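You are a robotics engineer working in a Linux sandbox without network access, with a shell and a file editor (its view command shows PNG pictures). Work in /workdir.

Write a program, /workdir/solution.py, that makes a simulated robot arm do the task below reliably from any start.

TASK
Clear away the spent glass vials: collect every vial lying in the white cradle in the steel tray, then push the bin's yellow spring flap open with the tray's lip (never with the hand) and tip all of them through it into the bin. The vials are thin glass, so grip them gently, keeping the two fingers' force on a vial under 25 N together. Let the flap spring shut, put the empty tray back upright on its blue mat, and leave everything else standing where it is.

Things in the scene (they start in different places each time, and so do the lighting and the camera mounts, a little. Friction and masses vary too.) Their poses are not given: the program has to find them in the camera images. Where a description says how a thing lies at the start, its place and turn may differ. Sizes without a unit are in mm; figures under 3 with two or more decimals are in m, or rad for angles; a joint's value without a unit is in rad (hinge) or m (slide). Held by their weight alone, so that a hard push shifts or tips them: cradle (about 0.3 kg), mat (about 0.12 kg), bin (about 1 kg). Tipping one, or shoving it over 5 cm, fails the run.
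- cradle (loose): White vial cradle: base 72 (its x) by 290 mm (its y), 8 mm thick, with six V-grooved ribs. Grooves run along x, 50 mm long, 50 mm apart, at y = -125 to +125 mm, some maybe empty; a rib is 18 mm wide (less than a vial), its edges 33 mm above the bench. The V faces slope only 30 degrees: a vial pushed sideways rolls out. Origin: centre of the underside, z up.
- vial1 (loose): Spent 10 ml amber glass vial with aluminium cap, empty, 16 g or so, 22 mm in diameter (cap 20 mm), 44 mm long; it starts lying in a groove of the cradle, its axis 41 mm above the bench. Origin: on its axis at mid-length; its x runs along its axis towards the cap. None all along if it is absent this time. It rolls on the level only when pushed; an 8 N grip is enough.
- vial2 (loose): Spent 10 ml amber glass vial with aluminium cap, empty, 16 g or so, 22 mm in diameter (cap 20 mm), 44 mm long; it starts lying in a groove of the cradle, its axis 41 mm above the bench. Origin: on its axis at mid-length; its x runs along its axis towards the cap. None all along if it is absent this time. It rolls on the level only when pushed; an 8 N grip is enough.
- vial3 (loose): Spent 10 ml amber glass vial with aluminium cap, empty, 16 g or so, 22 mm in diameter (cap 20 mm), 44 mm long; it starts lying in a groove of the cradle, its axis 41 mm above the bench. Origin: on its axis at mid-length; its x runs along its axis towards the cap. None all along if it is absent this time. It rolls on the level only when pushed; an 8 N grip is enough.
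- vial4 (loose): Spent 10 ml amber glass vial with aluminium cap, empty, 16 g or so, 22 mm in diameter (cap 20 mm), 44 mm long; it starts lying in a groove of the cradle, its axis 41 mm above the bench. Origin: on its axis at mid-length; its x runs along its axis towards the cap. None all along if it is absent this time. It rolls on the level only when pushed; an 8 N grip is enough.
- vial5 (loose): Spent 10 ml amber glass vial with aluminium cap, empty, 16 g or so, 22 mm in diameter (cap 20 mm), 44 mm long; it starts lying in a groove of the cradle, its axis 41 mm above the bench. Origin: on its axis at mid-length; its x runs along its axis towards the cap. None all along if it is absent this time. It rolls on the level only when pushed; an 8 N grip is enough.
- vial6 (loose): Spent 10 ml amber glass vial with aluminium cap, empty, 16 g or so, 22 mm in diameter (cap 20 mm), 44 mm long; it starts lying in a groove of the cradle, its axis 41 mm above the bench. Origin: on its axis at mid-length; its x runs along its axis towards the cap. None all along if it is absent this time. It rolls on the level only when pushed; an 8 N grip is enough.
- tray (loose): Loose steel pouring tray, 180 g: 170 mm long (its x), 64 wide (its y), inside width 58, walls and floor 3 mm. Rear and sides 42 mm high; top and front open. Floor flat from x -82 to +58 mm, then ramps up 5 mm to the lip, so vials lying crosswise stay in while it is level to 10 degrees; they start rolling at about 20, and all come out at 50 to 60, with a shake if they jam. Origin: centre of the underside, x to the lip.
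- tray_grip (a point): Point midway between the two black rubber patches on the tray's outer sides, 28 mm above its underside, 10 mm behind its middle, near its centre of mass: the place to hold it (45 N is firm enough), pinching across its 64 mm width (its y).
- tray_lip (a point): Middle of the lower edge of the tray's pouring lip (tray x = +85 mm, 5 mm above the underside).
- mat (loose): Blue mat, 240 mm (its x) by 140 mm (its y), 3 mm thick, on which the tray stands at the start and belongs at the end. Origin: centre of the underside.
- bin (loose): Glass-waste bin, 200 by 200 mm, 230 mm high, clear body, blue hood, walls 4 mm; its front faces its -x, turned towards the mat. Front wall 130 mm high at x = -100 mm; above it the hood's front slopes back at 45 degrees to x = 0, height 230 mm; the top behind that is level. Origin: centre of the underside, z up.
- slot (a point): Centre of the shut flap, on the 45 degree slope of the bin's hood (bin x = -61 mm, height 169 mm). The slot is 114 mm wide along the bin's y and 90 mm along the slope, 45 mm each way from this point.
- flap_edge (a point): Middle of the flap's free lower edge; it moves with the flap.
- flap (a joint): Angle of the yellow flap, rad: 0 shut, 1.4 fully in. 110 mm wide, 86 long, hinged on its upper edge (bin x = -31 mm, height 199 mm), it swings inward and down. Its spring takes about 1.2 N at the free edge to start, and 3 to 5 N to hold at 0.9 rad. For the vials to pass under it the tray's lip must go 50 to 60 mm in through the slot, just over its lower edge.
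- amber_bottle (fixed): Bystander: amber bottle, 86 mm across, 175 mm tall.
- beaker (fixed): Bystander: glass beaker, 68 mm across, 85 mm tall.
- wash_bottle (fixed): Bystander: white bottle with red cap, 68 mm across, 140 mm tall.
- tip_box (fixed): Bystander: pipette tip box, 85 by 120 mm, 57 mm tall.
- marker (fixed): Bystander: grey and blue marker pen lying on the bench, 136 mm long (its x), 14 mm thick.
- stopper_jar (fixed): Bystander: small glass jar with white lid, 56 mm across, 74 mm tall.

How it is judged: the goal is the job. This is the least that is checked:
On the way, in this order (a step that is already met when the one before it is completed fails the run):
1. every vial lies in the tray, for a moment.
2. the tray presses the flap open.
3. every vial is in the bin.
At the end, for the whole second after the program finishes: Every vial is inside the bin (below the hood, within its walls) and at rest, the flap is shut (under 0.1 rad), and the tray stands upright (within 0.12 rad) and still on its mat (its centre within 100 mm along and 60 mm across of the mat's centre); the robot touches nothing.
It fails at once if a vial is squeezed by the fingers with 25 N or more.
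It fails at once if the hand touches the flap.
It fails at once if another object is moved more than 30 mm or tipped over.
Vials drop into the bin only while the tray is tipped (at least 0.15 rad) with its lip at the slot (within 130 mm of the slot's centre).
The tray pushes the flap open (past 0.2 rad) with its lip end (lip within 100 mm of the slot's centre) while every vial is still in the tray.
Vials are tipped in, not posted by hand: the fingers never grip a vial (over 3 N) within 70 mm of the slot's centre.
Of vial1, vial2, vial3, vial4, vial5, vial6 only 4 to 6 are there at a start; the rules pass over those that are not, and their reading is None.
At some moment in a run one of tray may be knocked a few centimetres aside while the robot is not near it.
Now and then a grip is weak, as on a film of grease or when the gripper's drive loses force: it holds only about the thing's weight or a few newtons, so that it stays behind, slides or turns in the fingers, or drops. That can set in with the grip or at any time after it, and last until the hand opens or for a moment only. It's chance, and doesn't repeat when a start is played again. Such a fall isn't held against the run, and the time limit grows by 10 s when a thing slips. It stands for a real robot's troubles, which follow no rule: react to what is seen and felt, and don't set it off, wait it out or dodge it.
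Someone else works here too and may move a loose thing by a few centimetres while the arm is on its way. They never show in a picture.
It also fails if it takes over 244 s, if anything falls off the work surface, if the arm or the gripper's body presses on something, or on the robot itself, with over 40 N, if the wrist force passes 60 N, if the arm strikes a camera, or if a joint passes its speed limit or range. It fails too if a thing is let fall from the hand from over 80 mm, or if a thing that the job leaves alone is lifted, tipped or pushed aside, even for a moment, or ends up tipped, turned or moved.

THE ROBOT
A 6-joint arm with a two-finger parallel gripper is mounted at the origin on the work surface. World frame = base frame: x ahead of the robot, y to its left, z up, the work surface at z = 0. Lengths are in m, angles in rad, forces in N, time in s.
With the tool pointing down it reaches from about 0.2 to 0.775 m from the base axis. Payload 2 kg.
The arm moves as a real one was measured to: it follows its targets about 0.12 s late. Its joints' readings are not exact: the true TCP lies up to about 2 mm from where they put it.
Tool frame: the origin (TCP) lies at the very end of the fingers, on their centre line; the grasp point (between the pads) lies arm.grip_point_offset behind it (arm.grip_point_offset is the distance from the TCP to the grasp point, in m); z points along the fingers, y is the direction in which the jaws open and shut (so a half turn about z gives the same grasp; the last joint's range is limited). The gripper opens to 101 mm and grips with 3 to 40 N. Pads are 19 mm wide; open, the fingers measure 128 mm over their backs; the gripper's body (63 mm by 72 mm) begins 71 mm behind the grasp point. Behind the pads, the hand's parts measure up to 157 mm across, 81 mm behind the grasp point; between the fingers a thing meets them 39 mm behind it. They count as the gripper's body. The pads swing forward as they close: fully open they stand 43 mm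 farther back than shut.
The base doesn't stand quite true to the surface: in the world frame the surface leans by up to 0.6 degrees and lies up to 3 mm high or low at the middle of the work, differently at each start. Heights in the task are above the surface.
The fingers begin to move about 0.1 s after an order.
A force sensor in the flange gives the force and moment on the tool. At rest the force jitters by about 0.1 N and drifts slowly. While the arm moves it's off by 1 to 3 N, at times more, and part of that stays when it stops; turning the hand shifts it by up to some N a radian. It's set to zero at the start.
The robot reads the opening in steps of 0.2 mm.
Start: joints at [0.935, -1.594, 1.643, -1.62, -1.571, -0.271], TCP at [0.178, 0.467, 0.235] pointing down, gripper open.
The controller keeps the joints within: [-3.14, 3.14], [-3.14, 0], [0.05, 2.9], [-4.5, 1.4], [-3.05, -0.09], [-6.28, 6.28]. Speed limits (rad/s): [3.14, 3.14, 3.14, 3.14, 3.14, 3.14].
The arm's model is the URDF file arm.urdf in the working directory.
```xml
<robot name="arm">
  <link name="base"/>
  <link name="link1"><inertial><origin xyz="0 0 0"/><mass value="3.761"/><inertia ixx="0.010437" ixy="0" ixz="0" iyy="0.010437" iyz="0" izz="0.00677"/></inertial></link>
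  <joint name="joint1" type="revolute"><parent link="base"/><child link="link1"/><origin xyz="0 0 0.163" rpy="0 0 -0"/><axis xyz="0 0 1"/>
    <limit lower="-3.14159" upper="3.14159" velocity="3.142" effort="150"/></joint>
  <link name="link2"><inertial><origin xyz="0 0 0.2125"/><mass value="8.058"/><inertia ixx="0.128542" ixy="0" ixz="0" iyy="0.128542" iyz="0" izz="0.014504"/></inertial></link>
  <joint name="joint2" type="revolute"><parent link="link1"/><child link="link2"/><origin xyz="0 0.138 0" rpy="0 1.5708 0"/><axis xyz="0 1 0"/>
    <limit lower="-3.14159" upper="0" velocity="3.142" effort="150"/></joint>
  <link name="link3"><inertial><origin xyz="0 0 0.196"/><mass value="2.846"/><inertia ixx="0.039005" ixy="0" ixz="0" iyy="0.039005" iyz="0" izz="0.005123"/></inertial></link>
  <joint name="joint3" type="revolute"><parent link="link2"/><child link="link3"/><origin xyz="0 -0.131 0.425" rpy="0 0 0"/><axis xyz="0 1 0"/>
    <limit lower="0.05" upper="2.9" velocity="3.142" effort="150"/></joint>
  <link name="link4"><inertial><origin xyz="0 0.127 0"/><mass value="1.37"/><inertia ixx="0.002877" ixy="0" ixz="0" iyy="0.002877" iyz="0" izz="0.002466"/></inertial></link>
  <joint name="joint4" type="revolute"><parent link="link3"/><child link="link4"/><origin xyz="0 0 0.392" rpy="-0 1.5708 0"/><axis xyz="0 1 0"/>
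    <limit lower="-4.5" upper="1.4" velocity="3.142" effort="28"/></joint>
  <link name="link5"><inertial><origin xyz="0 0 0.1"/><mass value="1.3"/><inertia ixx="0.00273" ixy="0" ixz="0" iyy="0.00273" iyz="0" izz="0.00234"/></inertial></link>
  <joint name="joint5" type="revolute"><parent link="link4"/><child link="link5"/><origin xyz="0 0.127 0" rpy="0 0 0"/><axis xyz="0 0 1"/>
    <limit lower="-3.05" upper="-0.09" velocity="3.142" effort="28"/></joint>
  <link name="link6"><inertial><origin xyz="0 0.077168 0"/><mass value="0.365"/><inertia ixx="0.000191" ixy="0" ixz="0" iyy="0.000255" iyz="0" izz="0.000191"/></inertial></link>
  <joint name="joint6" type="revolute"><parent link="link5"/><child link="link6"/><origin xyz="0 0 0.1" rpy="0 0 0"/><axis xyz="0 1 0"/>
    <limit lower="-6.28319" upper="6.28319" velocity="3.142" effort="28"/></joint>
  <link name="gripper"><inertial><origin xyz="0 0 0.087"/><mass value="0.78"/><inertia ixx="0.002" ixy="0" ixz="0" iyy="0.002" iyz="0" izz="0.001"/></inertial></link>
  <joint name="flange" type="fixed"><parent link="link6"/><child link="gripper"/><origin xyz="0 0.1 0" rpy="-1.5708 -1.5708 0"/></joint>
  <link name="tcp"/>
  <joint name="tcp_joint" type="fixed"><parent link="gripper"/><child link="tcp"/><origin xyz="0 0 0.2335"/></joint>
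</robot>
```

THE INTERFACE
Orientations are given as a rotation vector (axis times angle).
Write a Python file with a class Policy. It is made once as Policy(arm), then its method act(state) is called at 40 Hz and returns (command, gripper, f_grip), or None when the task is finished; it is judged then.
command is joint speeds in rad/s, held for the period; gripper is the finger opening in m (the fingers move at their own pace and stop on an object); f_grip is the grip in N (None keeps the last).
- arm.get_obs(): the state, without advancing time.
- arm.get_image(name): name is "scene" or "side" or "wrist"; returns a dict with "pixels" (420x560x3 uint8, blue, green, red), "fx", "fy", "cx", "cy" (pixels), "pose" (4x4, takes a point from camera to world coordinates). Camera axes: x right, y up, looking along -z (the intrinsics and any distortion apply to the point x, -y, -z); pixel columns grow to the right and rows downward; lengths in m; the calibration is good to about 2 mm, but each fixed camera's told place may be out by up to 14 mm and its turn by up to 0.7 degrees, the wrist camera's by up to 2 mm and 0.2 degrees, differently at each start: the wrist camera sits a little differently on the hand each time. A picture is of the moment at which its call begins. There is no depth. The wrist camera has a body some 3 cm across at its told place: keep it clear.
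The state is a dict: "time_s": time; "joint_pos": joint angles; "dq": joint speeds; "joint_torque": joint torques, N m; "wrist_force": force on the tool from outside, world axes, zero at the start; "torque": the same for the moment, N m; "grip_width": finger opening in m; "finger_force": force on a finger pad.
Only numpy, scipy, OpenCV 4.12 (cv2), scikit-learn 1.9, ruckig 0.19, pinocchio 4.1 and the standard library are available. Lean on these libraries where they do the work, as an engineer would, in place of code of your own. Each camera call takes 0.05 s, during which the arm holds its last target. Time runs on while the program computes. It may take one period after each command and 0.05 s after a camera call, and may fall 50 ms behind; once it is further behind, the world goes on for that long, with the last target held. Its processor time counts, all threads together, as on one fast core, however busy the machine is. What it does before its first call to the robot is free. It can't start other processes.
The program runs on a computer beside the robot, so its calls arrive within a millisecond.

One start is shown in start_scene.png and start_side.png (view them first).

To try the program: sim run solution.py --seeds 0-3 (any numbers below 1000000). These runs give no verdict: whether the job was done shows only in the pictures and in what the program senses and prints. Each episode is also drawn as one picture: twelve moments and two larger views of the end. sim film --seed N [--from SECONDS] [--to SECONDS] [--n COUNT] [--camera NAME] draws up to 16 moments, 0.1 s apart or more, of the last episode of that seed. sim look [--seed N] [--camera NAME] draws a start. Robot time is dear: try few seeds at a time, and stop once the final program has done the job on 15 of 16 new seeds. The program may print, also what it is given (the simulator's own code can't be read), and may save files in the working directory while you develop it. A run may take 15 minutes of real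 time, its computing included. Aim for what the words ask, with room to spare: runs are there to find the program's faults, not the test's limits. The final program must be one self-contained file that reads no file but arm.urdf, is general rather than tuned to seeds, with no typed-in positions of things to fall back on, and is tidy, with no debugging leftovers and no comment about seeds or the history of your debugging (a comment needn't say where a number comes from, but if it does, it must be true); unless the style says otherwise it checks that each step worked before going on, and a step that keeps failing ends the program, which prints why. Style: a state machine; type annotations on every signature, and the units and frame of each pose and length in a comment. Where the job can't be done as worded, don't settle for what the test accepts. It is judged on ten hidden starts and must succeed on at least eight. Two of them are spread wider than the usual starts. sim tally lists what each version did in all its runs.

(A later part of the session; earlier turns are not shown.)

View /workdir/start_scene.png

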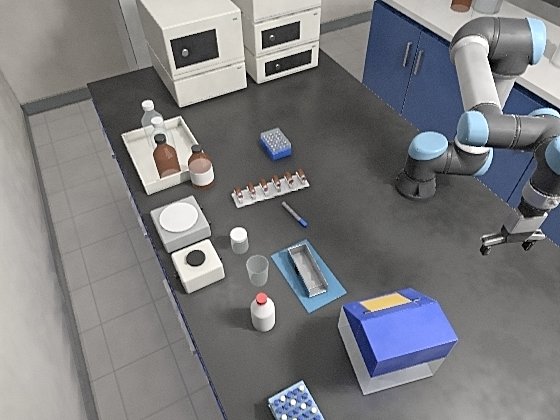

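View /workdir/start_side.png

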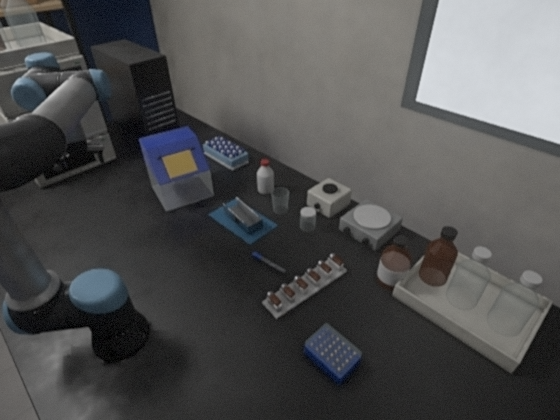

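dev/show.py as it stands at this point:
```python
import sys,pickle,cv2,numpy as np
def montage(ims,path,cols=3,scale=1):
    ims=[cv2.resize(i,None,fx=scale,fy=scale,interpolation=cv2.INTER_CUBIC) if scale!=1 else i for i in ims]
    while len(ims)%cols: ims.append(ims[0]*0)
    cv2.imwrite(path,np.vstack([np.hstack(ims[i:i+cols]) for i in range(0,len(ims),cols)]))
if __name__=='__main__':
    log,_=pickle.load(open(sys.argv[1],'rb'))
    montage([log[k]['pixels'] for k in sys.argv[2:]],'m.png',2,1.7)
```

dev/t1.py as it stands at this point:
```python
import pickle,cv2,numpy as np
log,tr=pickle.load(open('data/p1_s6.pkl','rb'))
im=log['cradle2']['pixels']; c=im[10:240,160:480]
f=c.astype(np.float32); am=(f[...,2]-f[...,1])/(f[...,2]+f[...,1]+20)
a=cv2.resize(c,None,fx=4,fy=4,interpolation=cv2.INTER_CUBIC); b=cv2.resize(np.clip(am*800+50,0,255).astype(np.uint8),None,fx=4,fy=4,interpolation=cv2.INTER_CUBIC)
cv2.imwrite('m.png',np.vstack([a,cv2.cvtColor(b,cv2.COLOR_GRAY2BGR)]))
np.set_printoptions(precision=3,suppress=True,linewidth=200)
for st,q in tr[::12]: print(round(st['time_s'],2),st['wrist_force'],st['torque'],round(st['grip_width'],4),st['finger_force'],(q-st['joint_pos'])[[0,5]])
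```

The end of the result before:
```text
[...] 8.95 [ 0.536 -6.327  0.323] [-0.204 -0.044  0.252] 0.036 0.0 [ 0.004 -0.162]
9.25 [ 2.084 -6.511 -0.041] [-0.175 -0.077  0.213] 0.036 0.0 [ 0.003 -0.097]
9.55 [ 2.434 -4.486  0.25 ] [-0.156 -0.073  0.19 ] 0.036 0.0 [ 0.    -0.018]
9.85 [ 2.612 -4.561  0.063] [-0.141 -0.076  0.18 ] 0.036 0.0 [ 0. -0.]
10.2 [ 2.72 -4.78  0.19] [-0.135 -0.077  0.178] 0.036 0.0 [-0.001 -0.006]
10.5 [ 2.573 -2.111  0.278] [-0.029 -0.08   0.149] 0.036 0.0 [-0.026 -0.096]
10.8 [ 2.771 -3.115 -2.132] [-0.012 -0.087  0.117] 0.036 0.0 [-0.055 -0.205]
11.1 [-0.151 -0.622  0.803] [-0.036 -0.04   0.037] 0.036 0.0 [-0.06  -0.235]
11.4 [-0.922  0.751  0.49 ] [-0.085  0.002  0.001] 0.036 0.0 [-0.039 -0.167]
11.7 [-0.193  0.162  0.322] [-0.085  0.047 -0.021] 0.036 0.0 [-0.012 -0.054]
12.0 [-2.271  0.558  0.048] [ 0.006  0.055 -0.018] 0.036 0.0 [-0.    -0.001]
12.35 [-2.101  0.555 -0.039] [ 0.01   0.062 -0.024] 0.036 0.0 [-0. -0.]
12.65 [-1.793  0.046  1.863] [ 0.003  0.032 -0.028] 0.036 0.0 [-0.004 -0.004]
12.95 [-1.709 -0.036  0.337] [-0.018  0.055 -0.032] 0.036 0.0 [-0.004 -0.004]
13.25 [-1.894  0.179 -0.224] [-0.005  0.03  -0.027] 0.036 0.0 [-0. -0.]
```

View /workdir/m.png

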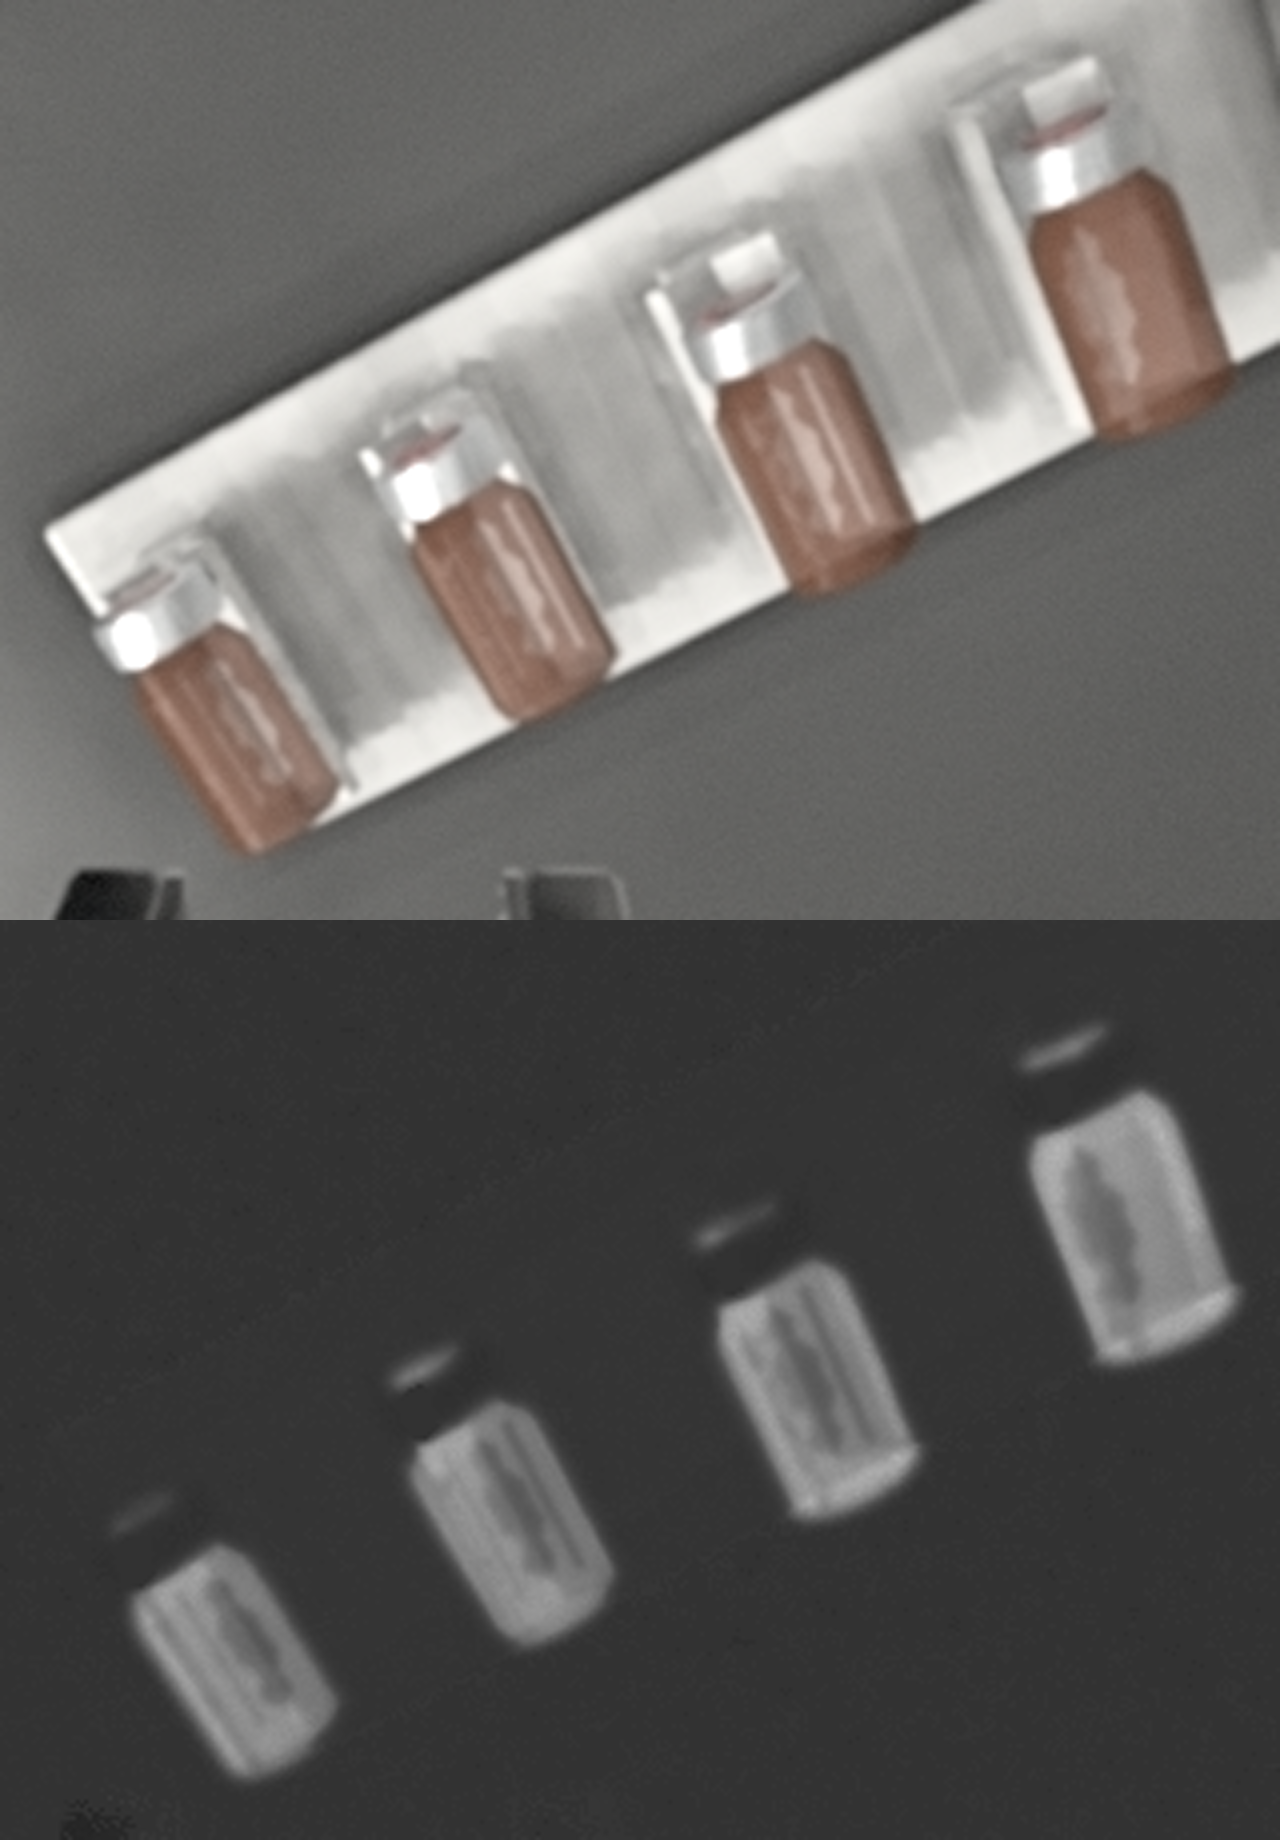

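```bash
cd /workdir; cat > dev/a_head.py <<'E'
"""Collect the spent vials in the steel tray and tip them through the bin's flap.

Conventions: lengths in m, angles in rad, forces in N, times in s. A pose is a
4x4 matrix from a thing's own frame to the world (robot base) frame, unless its
comment names another. The frames of the things are those of the task sheet.
"""
from __future__ import annotations

from dataclasses import dataclass
from enum import Enum, auto
from functools import cached_property
from typing import Any, Callable, Generator, Optional, Sequence

import cv2
import numpy as np
import pinocchio as pin
from ruckig import InputParameter, Ruckig, Trajectory
from scipy.optimize import least_squares

Array = np.ndarray
Steps = Generator[Array, None, Any]  # yields joint speeds (rad/s), one per period

cv2.setNumThreads(1)

PERIOD = 0.025  # s
REACH = (0.2, 0.775)  # m from the base axis

# Sizes of the things, m, each in its own frame.
VIAL_RADIUS = 0.011
VIAL_GLASS = ((-0.022, 0.010), (-0.021, 0.011), (0.0085, 0.011), (0.0135, 0.007))  # (x, radius)
VIAL_CAP = ((0.0145, 0.010), (0.022, 0.010))  # (x, radius)
CRADLE_SIZE = (0.072, 0.290)
GROOVE_HEIGHT = 0.041  # of the axis of a vial in a groove
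MAT_SIZE = (0.240, 0.140)
MAT_THICKNESS = 0.003
TRAY_SIZE = (0.170, 0.064)
TRAY_HEIGHT = 0.042
TRAY_WALL = 0.003
FLAP_SIZE = (0.086, 0.110)
SLOT_CENTRE = np.array([-0.061, 0.0, 0.169])  # bin frame
SLOT_SILL = np.array([-0.0928, 0.0, 0.1372])  # middle of the slot's lower edge, bin frame


# ---------------------------------------------------------------- geometry

def make_pose(position: Sequence[float] = (0.0, 0.0, 0.0), yaw: float = 0.0,
              pitch: float = 0.0, roll: float = 0.0) -> Array:
    """Pose from a position (m) and z-y-x angles (rad); positive pitch lowers the x axis."""
    pose = np.eye(4)
    pose[:3, :3] = pin.rpy.rpyToMatrix(roll, pitch, yaw)
    pose[:3, 3] = position
    return pose


def shifted(pose: Array, offset: Sequence[float]) -> Array:
    """The pose moved by an offset (m) given in the frame that the pose maps into."""
    return make_pose(offset) @ pose


def at_height(pose: Array, height: float) -> Array:
    """The pose moved vertically to a world height (m)."""
    return shifted(pose, (0.0, 0.0, height - pose[2, 3]))


def transform(pose: Array, points: Array) -> Array:
    """Points (m, last axis xyz) taken from the pose's own frame to its parent frame."""
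    return points @ pose[:3, :3].T + pose[:3, 3]


def inverse(pose: Array) -> Array:
    return np.linalg.inv(pose)


def yaw_of(pose: Array) -> float:
    """Heading (rad) of the pose's x axis."""
    return float(np.arctan2(pose[1, 0], pose[0, 0]))


def wrap(angle: float) -> float:
    return float((angle + np.pi) % (2 * np.pi) - np.pi)


def nearest_half_turn(yaw: float, reference: float) -> float:
    """Whichever of yaw and yaw + pi (rad) lies nearer to the reference."""
    return reference + wrap(2 * (yaw - reference)) / 2


def pose_gap(a: Array, b: Array) -> tuple[float, float]:
    """Distance (m) and angle (rad) between two poses."""
    return (float(np.linalg.norm(a[:3, 3] - b[:3, 3])),
            float(np.linalg.norm(pin.log3(b[:3, :3] @ a[:3, :3].T))))


def rectangle(size: Sequence[float], height: float = 0.0) -> Array:
    """Corners (m) of a centred level rectangle, anticlockwise from above, from (+x, +y)."""
    x, y = size[0] / 2, size[1] / 2
    return np.array([[x, y, height], [-x, y, height], [-x, -y, height], [x, -y, height]])


E
cat > dev/b_vision.py <<'E'
# ------------------------------------------------------------------ vision

class View:
    """One white-balanced picture with its camera model and colour maps."""

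    def __init__(self, image: dict[str, Any]) -> None:
        self.pose = np.array(image["pose"], float)  # camera to world
        intrinsics = np.array([[image["fx"], 0, image["cx"]], [0, image["fy"], image["cy"]], [0, 0, 1]])
        self.matrix = intrinsics @ np.diag([1.0, -1.0, -1.0]) @ inverse(self.pose)[:3]  # world to pixels
        self.focal = float(image["fx"])
        self.origin = self.pose[:3, 3]  # m, world
        pixels = cv2.GaussianBlur(image["pixels"].astype(np.float32), (0, 0), 0.7)
        sample = pixels[::6, ::6].reshape(-1, 3) + 1.0
        tint = sample / sample.mean(axis=1, keepdims=True)
        grey = tint[(np.ptp(tint, axis=1) < 0.2) & (sample[:, 1] > 30)]
        gain = 1 / np.median(grey, axis=0) if len(grey) else np.ones(3)
        self.blue, self.green, self.red = cv2.split(pixels * gain.astype(np.float32))

    @cached_property
    def amber(self) -> Array:
        excess = self.red - self.green - 0.5 * np.maximum(self.green - self.blue, 0)
        return excess / (self.red + self.green + 20)

    @cached_property
    def yellow(self) -> Array:
        warm = np.minimum(self.red, self.green)
        return (warm - self.blue) / (warm + self.blue + 20)

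    @cached_property
    def cyan(self) -> Array:
        return (np.minimum(self.green, self.blue) - self.red) / (self.green + self.red + 20)

    @cached_property
    def bright(self) -> Array:
        """Log brightness in red, in which steel and white stand out from the mat and bench."""
        return np.log(self.red + 20)

    def project(self, points: Array) -> Array:
        """Pixels (column, row) of world points (m)."""
        scaled = points @ self.matrix[:, :3].T + self.matrix[:, 3]
        return scaled[..., :2] / np.maximum(scaled[..., 2:], 1e-3)

    def on_plane(self, pixels: Array, height: float) -> Array:
        """World points (m) where the pixels' rays meet the level plane at a height (m)."""
        rays = np.insert(np.asarray(pixels, float), 2, 1.0, axis=-1) @ np.linalg.inv(self.matrix[:, :3]).T
        return self.origin + rays * (height - self.origin[2]) / rays[..., 2:]

    def contains(self, pixels: Array, margin: float = 2.0) -> Array:
        limit = np.array(self.red.shape[::-1]) - 1 - margin
        return np.all((pixels >= margin) & (pixels <= limit), axis=-1)

    def rectify(self, channel: Array, frame: Array, half_size: Sequence[float], step: float) -> Array:
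        """A map resampled on a frame's xy plane, centred, step (m) per cell, columns along x."""
        half = np.round(np.array(half_size) / step).astype(int)
        cell = np.array([[step, 0, -half[0] * step], [0, step, -half[1] * step], [0, 0, 0], [0, 0, 1]])
        return cv2.warpPerspective(channel, self.matrix @ frame @ cell, tuple(2 * half + 1),
                                   flags=cv2.INTER_LINEAR | cv2.WARP_INVERSE_MAP)


def ramp(values: Array, low: float, high: float) -> Array:
    return np.clip((values - low) / (high - low), 0, 1).astype(np.float32)


def match_template(view: View, layers: Sequence[tuple[Array, Callable[[Array, Array], Array]]],
                   size: Sequence[float], centre: Array, radius: float, yaws: Array,
                   step: float) -> tuple[Array, float]:
    """Best level pose and score of a flat pattern within a radius (m) of a centre (m, world).

    Each layer pairs a map with weights over (x, y) in the thing's frame (m), within size (m).
    The positive weights and the negative weights of a layer each count as a mean.
    """
    half = np.round(np.array(size) / 2 / step).astype(int)
    x, y = np.meshgrid(*(np.arange(-n, n + 1) * step for n in half))
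    cells = round(radius / step)
    offsets = np.stack(np.meshgrid(*[np.arange(-cells, cells + 1) * step] * 2, [0.0]), axis=-1)[:, :, 0]
    kernels = []
    for _, weights in layers:
        plus, minus = np.maximum(weights(x, y), 0), np.maximum(-weights(x, y), 0)
        kernels.append((plus / plus.sum() - minus / minus.sum()).astype(np.float32))
    best_pose, best_score = make_pose(centre), -np.inf
    for yaw in yaws:
        frame = make_pose(centre, yaw)
        score = sum(cv2.matchTemplate(view.rectify(channel, frame, (half + cells) * step, step),
                                      kernel, cv2.TM_CCORR)
                    for (channel, _), kernel in zip(layers, kernels))
        places = transform(frame, offsets)
        distance = np.hypot(places[..., 0], places[..., 1])
        score[(distance < REACH[0]) | (distance > REACH[1])] = -np.inf
        peak = np.unravel_index(np.argmax(score), score.shape)
        if score[peak] > best_score:
            best_pose, best_score = make_pose(places[peak], yaw), float(score[peak])
    return best_pose, best_score


def inside(x: Array, y: Array, size: Sequence[float], grow: float = 0.0) -> Array:
    """1 within a centred rectangle (m) grown on every side by grow (m), else 0."""
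    return ((np.abs(x) <= size[0] / 2 + grow) & (np.abs(y) <= size[1] / 2 + grow)).astype(float)


def edge_samples(path: Array, spacing: float = 0.004) -> Array:
    """Points along a polyline, each with a second point just ahead: (n, 2, 3), m."""
    samples = []
    for a, b in zip(path[:-1], path[1:]):
        length = np.linalg.norm(b - a)
        count = max(2, int(length / spacing))
        points = a + np.outer((np.arange(count) + 0.5) / count, b - a)
        samples.append(np.stack([points, points + (b - a) * 0.001 / length], axis=1))
    return np.concatenate(samples)


def outline(corners: Array) -> Array:
    return edge_samples(np.vstack([corners, corners[:1]]))


def fit_edges(view: View, channel: Array, edges: Array, pose: Array, free: Sequence[int],
              contrast: float, reaches: Sequence[int]) -> tuple[Array, float]:
    """Refine a pose so that model edges meet the picture's; also gives the share that do.

    The edges (m, thing's frame) have the map's higher values on their left, seen from above.
    free indexes the twist (x, y, z, roll, pitch, yaw) in the thing's frame; contrast is the
    least slope per pixel; reaches are the search ranges (pixels) of successive rounds.
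    """
    def moved(values: Array) -> Array:
        twist = np.zeros(6)
        twist[list(free)] = values
        return pose @ make_pose(twist[:3], twist[5], twist[4], twist[3])

    support = 0.0
    for reach in reaches:
        ends = view.project(transform(pose, edges))
        along = ends[:, 1] - ends[:, 0]
        normal = np.stack([along[:, 1], -along[:, 0]], axis=1) / np.linalg.norm(along, axis=1, keepdims=True)
        offsets = np.arange(-reach - 1, reach + 1.1, 0.5)
        probes = (ends[:, :1] + offsets[:, None] * normal[:, None]).astype(np.float32)
        profile = cv2.remap(channel, probes[..., 0], probes[..., 1], cv2.INTER_LINEAR,
                            borderMode=cv2.BORDER_REPLICATE)
        slope = profile[:, 2:] - profile[:, :-2]
        peak = 1 + np.argmax((slope * np.exp(-0.5 * (offsets[1:-1] / reach) ** 2))[:, 1:-1], axis=1)
        before, top, after = (slope[np.arange(len(peak)), peak + k] for k in (-1, 0, 1))
        fraction = np.clip(0.5 * (before - after) / np.minimum(before - 2 * top + after, -1e-9), -1, 1)
        targets = ends[:, 0] + normal * (offsets[peak + 1] + 0.5 * fraction)[:, None]
        found = (top > contrast) & view.contains(targets)
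        if found.sum() < 12:
            return pose, 0.0

        def residuals(values: Array) -> Array:
            pixels = view.project(transform(moved(values), edges[found, 0]))
            return np.r_[np.sum((pixels - targets[found]) * normal[found], axis=1), 10 * values]

        solution = least_squares(residuals, np.zeros(len(free)), loss="cauchy",
                                 f_scale=max(0.5, reach / 5), x_scale="jac", max_nfev=8)
        pose = moved(solution.x)
        support = float(np.sum(np.abs(solution.fun[:found.sum()]) < 1.2) / len(edges))
    return pose, support


def spot_mat(view: View, centre: Array, radius: float) -> tuple[Array, float]:
    """Rough pose of the mat within a radius (m) of a centre (m, world), and its score."""
    def weights(x: Array, y: Array) -> Array:
        return 2 * inside(x, y, MAT_SIZE) - 1 - inside(x, y, TRAY_SIZE)

    return match_template(view, [(ramp(view.cyan, 0.04, 0.12), weights)], np.add(MAT_SIZE, 0.05),
                          centre, radius, np.radians(np.arange(0, 180, 5)), max(0.003, radius / 130))


def spot_cradle(view: View) -> tuple[Array, float]:
    """Rough pose of the cradle anywhere within reach, and its score."""
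    def slab(x: Array, y: Array) -> Array:
        return 2 * inside(x, y, CRADLE_SIZE) - 1

    def row(x: Array, y: Array) -> Array:
        return inside(x, y, (0.04, CRADLE_SIZE[1])) + inside(x, y, CRADLE_SIZE) - 1

    white = 0.5 * view.bright + 0.5 * np.log(view.blue + 20)
    return match_template(view, [(white, slab), (ramp(view.amber, 0.02, 0.08), row)],
                          np.add(CRADLE_SIZE, 0.05), np.array([0.0, 0.0, GROOVE_HEIGHT / 2]), REACH[1],
                          np.radians(np.arange(0, 180, 6)), 0.006)


def flap_outline(view: View) -> Optional[Array]:
    """Outline (pixels) of the largest yellow patch that is set in blue and within reach."""
    mask = cv2.morphologyEx((view.yellow > 0.07).astype(np.uint8), cv2.MORPH_OPEN, np.ones((3, 3)))
    contours, _ = cv2.findContours(mask, cv2.RETR_EXTERNAL, cv2.CHAIN_APPROX_NONE)
    for contour in sorted(contours, key=cv2.contourArea, reverse=True)[:8]:
        patch = cv2.drawContours(np.zeros_like(mask), [contour], 0, 1, -1)
        border = cv2.dilate(patch, np.ones((11, 11))) > cv2.dilate(patch, np.ones((5, 5)))
        centre = view.on_plane(contour[:, 0].mean(axis=0), SLOT_CENTRE[2])
        if (patch.sum() > 60 and np.mean(view.yellow[border] < -0.08) > 0.4
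                and np.hypot(*centre[:2]) < REACH[1] + 0.1):
            return contour[:, 0].astype(float)
    return None


def locate_bin(view: View, guess: Array) -> Optional[Array]:
    """Pose of the bin from a close view of the shut flap; None if no shut flap is seen."""
    contour = flap_outline(view)
    if contour is None:
        return None
    flap_in_bin = make_pose(SLOT_CENTRE, pitch=-np.pi / 4)
    edges = transform(flap_in_bin, outline(rectangle(FLAP_SIZE)))
    centre = view.on_plane(contour.mean(axis=0), guess[2, 3] + SLOT_CENTRE[2])
    fits = [fit_edges(view, view.yellow, edges, make_pose(centre, yaw_of(guess) + turn) @ make_pose(-SLOT_CENTRE),
                      (0, 1, 2, 5), 0.015, (30, 15, 6, 3)) for turn in (0.0, -0.4, 0.4)]
    pose, support = max(fits, key=lambda fit: fit[1])
    return pose if support > 0.7 and abs(pose[2, 3]) < 0.015 else None


def locate_mat(view: View, guess: Array) -> Optional[Array]:
    rough, _ = spot_mat(view, guess[:3, 3] + (0, 0, MAT_THICKNESS), 0.075)
    pose, support = fit_edges(view, view.cyan, outline(rectangle(MAT_SIZE, MAT_THICKNESS)),
                              shifted(rough, (0, 0, -MAT_THICKNESS)), (0, 1, 2, 5), 0.01, (10, 5, 3))
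    return pose if support > 0.4 and abs(pose[2, 3]) < 0.012 else None


def rim_edges() -> Array:
    """Outer and inner edges of the top of the tray's walls (m, tray frame)."""
    outer = rectangle(TRAY_SIZE, TRAY_HEIGHT)
    inner = outer + TRAY_WALL * np.array([[0, -1, 0], [1, -1, 0], [1, 1, 0], [0, 1, 0]])
    return outline(np.vstack([outer, inner[::-1]]))


def locate_tray(view: View, centre: Array, radius: float, yaws: Array) -> tuple[Optional[Array], float]:
    """Pose of the upright tray within a radius (m) of a centre (m, world, on its underside)."""
    def rim(x: Array, y: Array) -> Array:
        side = np.hypot(np.maximum(np.abs(x) - TRAY_SIZE[0] / 2, 0), np.abs(y) - (TRAY_SIZE[1] - TRAY_WALL) / 2)
        rear = np.hypot(x + (TRAY_SIZE[0] - TRAY_WALL) / 2, np.maximum(np.abs(y) - TRAY_SIZE[1] / 2, 0))
        gap = np.minimum(side, rear)
        return (np.exp(-(gap / 0.003) ** 2) * np.where(rear < side, 2, 1) - 0.3 * (gap > 0.004) * (gap < 0.010))

    ridges = ramp(cv2.morphologyEx(view.bright, cv2.MORPH_TOPHAT, np.ones((11, 11))), 0.02, 0.2)
    rough, score = match_template(view, [(ridges, rim)], np.add(TRAY_SIZE, 0.02), centre + (0, 0, TRAY_HEIGHT),
                                  radius, yaws, 0.0015)
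    pose, support = fit_edges(view, view.bright, rim_edges(), shifted(rough, (0, 0, -TRAY_HEIGHT)),
                              (0, 1, 5), 0.02, (5, 3, 2))
    return pose, (round(score,2),round(support,2))


E
cat > dev/t2.py <<'E'
import pickle,time,sys
exec(open('dev/a_head.py').read().replace('from __future__ import annotations','')); exec(open('dev/b_vision.py').read())
sys.path.insert(0,'dev'); from show import montage
np.set_printoptions(precision=4,suppress=True,linewidth=200)
log,tr=pickle.load(open('data/p1_s6.pkl','rb'))
def d(p): return None if p is None else (p[:3,3],round(np.degrees(yaw_of(p)),2))
def draw(im,v,pose,pts,c=(0,0,255)):
    cv2.polylines(im,[np.int32(v.project(transform(pose,pts))*16)],True,c,1,cv2.LINE_AA,4)
for k in ('scene','side'):
    v=View(log[k]); t=time.time(); m,s=spot_mat(v,np.zeros(3),REACH[1]); c,s2=spot_cradle(v); f=flap_outline(v)
    print(k,d(m),s,d(c),s2,v.on_plane(f.mean(0),.169),time.time()-t)
for k in ('high','trayR','tray'):
    v=View(log[k]); t=time.time(); m2=locate_mat(v,m); print(k,d(m2),time.time()-t)
    t=time.time(); p,s=locate_tray(v,m[:3,3]+(0,0,.003),.08,np.radians(np.arange(0,360,2.5))); print(d(p),s,time.time()-t)
ims=[]
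for i in [1,2,3,4,6,7,8,9,10,11,12,13,14]:
    im=dict(log['scene']); im['pixels']=cv2.imread(f'pics/look_{i}.png'); v=View(im)
    m,s=spot_mat(v,np.zeros(3),REACH[1]); c,s2=spot_cradle(v); f=flap_outline(v)
    print(i,d(m),round(s,2),d(c),round(s2,2),None if f is None else v.on_plane(f.mean(0),.169))
    o=im['pixels'].copy(); draw(o,v,m,rectangle(MAT_SIZE)); draw(o,v,c,rectangle(CRADLE_SIZE))
    if f is not None: cv2.polylines(o,[np.int32(f)],True,(0,255,0))
    ims.append(o[100:380,150:450])
montage(ims,'m.png',5)
E
python3 dev/t2.py
```

View /workdir/m.png

```text
scene (array([-0.6197,  0.1307,  0.    ]), np.float64(45.0)) 0.4625198245048523 (array([-0.6206,  0.1498,  0.0205]), np.float64(126.0)) 1.9202312231063843 [0.6183 0.194  0.169 ] 0.7785787582397461
side (array([0.0337, 0.2304, 0.    ]), np.float64(95.0)) 0.5516577363014221 (array([-0.2406,  0.0511,  0.0205]), np.float64(168.0)) 2.2418699264526367 [0.6241 0.2176 0.169 ] 0.4876844882965088
high None 0.24166345596313477
(array([0.1192, 0.2881, 0.003 ]), np.float64(-102.97)) (0.27, 0.27) 0.27824854850769043
trayR None 0.23505735397338867
(array([0.1311, 0.2866, 0.003 ]), np.float64(-15.0)) (0.0, 0.0) 0.28104233741760254
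tray None 0.23244452476501465
(array([0.1132, 0.1659, 0.003 ]), np.float64(0.0)) (0.0, 0.0) 0.3528602123260498
1 (array([0.5723, 0.1252, 0.    ]), np.float64(90.0)) 0.62 (array([-0.606 ,  0.1604,  0.0205]), np.float64(126.0)) 2.09 [0.4589 0.3661 0.169 ]
2 (array([ 0.5364, -0.0428,  0.    ]), np.float64(95.0)) 0.55 (array([-0.6594,  0.1216,  0.0205]), np.float64(126.0)) 2.31 [0.4819 0.3652 0.169 ]
3 (array([0.4531, 0.0179, 0.    ]), np.float64(90.0)) 0.66 (array([-0.6546,  0.1252,  0.0205]), np.float64(126.0)) 2.21 [0.5215 0.307  0.169 ]
4 (array([ 0.5324, -0.0705,  0.    ]), np.float64(85.0)) 0.63 (array([-0.7239,  0.0674,  0.0205]), np.float64(126.0)) 2.24 [0.5178 0.3346 0.169 ]
6 (array([0.5127, 0.0298, 0.    ]), np.float64(90.0)) 0.63 (array([0.1411, 0.7551, 0.0205]), np.float64(126.0)) 2.13 [0.5421 0.2736 0.169 ]
7 (array([0.4696, 0.123 , 0.    ]), np.float64(80.0)) 0.56 (array([0.1411, 0.7551, 0.0205]), np.float64(126.0)) 2.4 [0.5691 0.3253 0.169 ]
8 (array([-0.6197,  0.1307,  0.    ]), np.float64(45.0)) 0.46 (array([-0.6206,  0.1498,  0.0205]), np.float64(126.0)) 1.92 [0.6183 0.194  0.169 ]
9 (array([0.5317, 0.0106, 0.    ]), np.float64(95.0)) 0.49 (array([-0.7724,  0.0321,  0.0205]), np.float64(126.0)) 2.13 [0.5352 0.2379 0.169 ]
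10 (array([0.459 , 0.0656, 0.    ]), np.float64(90.0)) 0.43 (array([-0.6643,  0.1181,  0.0205]), np.float64(126.0)) 2.1 [0.5545 0.2786 0.169 ]
11 (array([0.5156, 0.1089, 0.    ]), np.float64(80.0)) 0.61 (array([0.1411, 0.7551, 0.0205]), np.float64(126.0)) 2.47 [0.503  0.3703 0.169 ]
12 (array([ 0.498 , -0.0939,  0.    ]), np.float64(80.0)) 0.61 (array([-0.753 ,  0.0462,  0.0205]), np.float64(126.0)) 2.21 [-0.2213 -0.7707  0.169 ]
13 (array([ 0.5633, -0.0327,  0.    ]), np.float64(80.0)) 0.55 (array([0.1411, 0.7551, 0.0205]), np.float64(126.0)) 2.22 [0.6434 0.2483 0.169 ]
14 (array([0.4647, 0.1603, 0.    ]), np.float64(95.0)) 0.57 (array([0.1411, 0.7551, 0.0205]), np.float64(126.0)) 2.27 [0.5029 0.4404 0.169 ]
```

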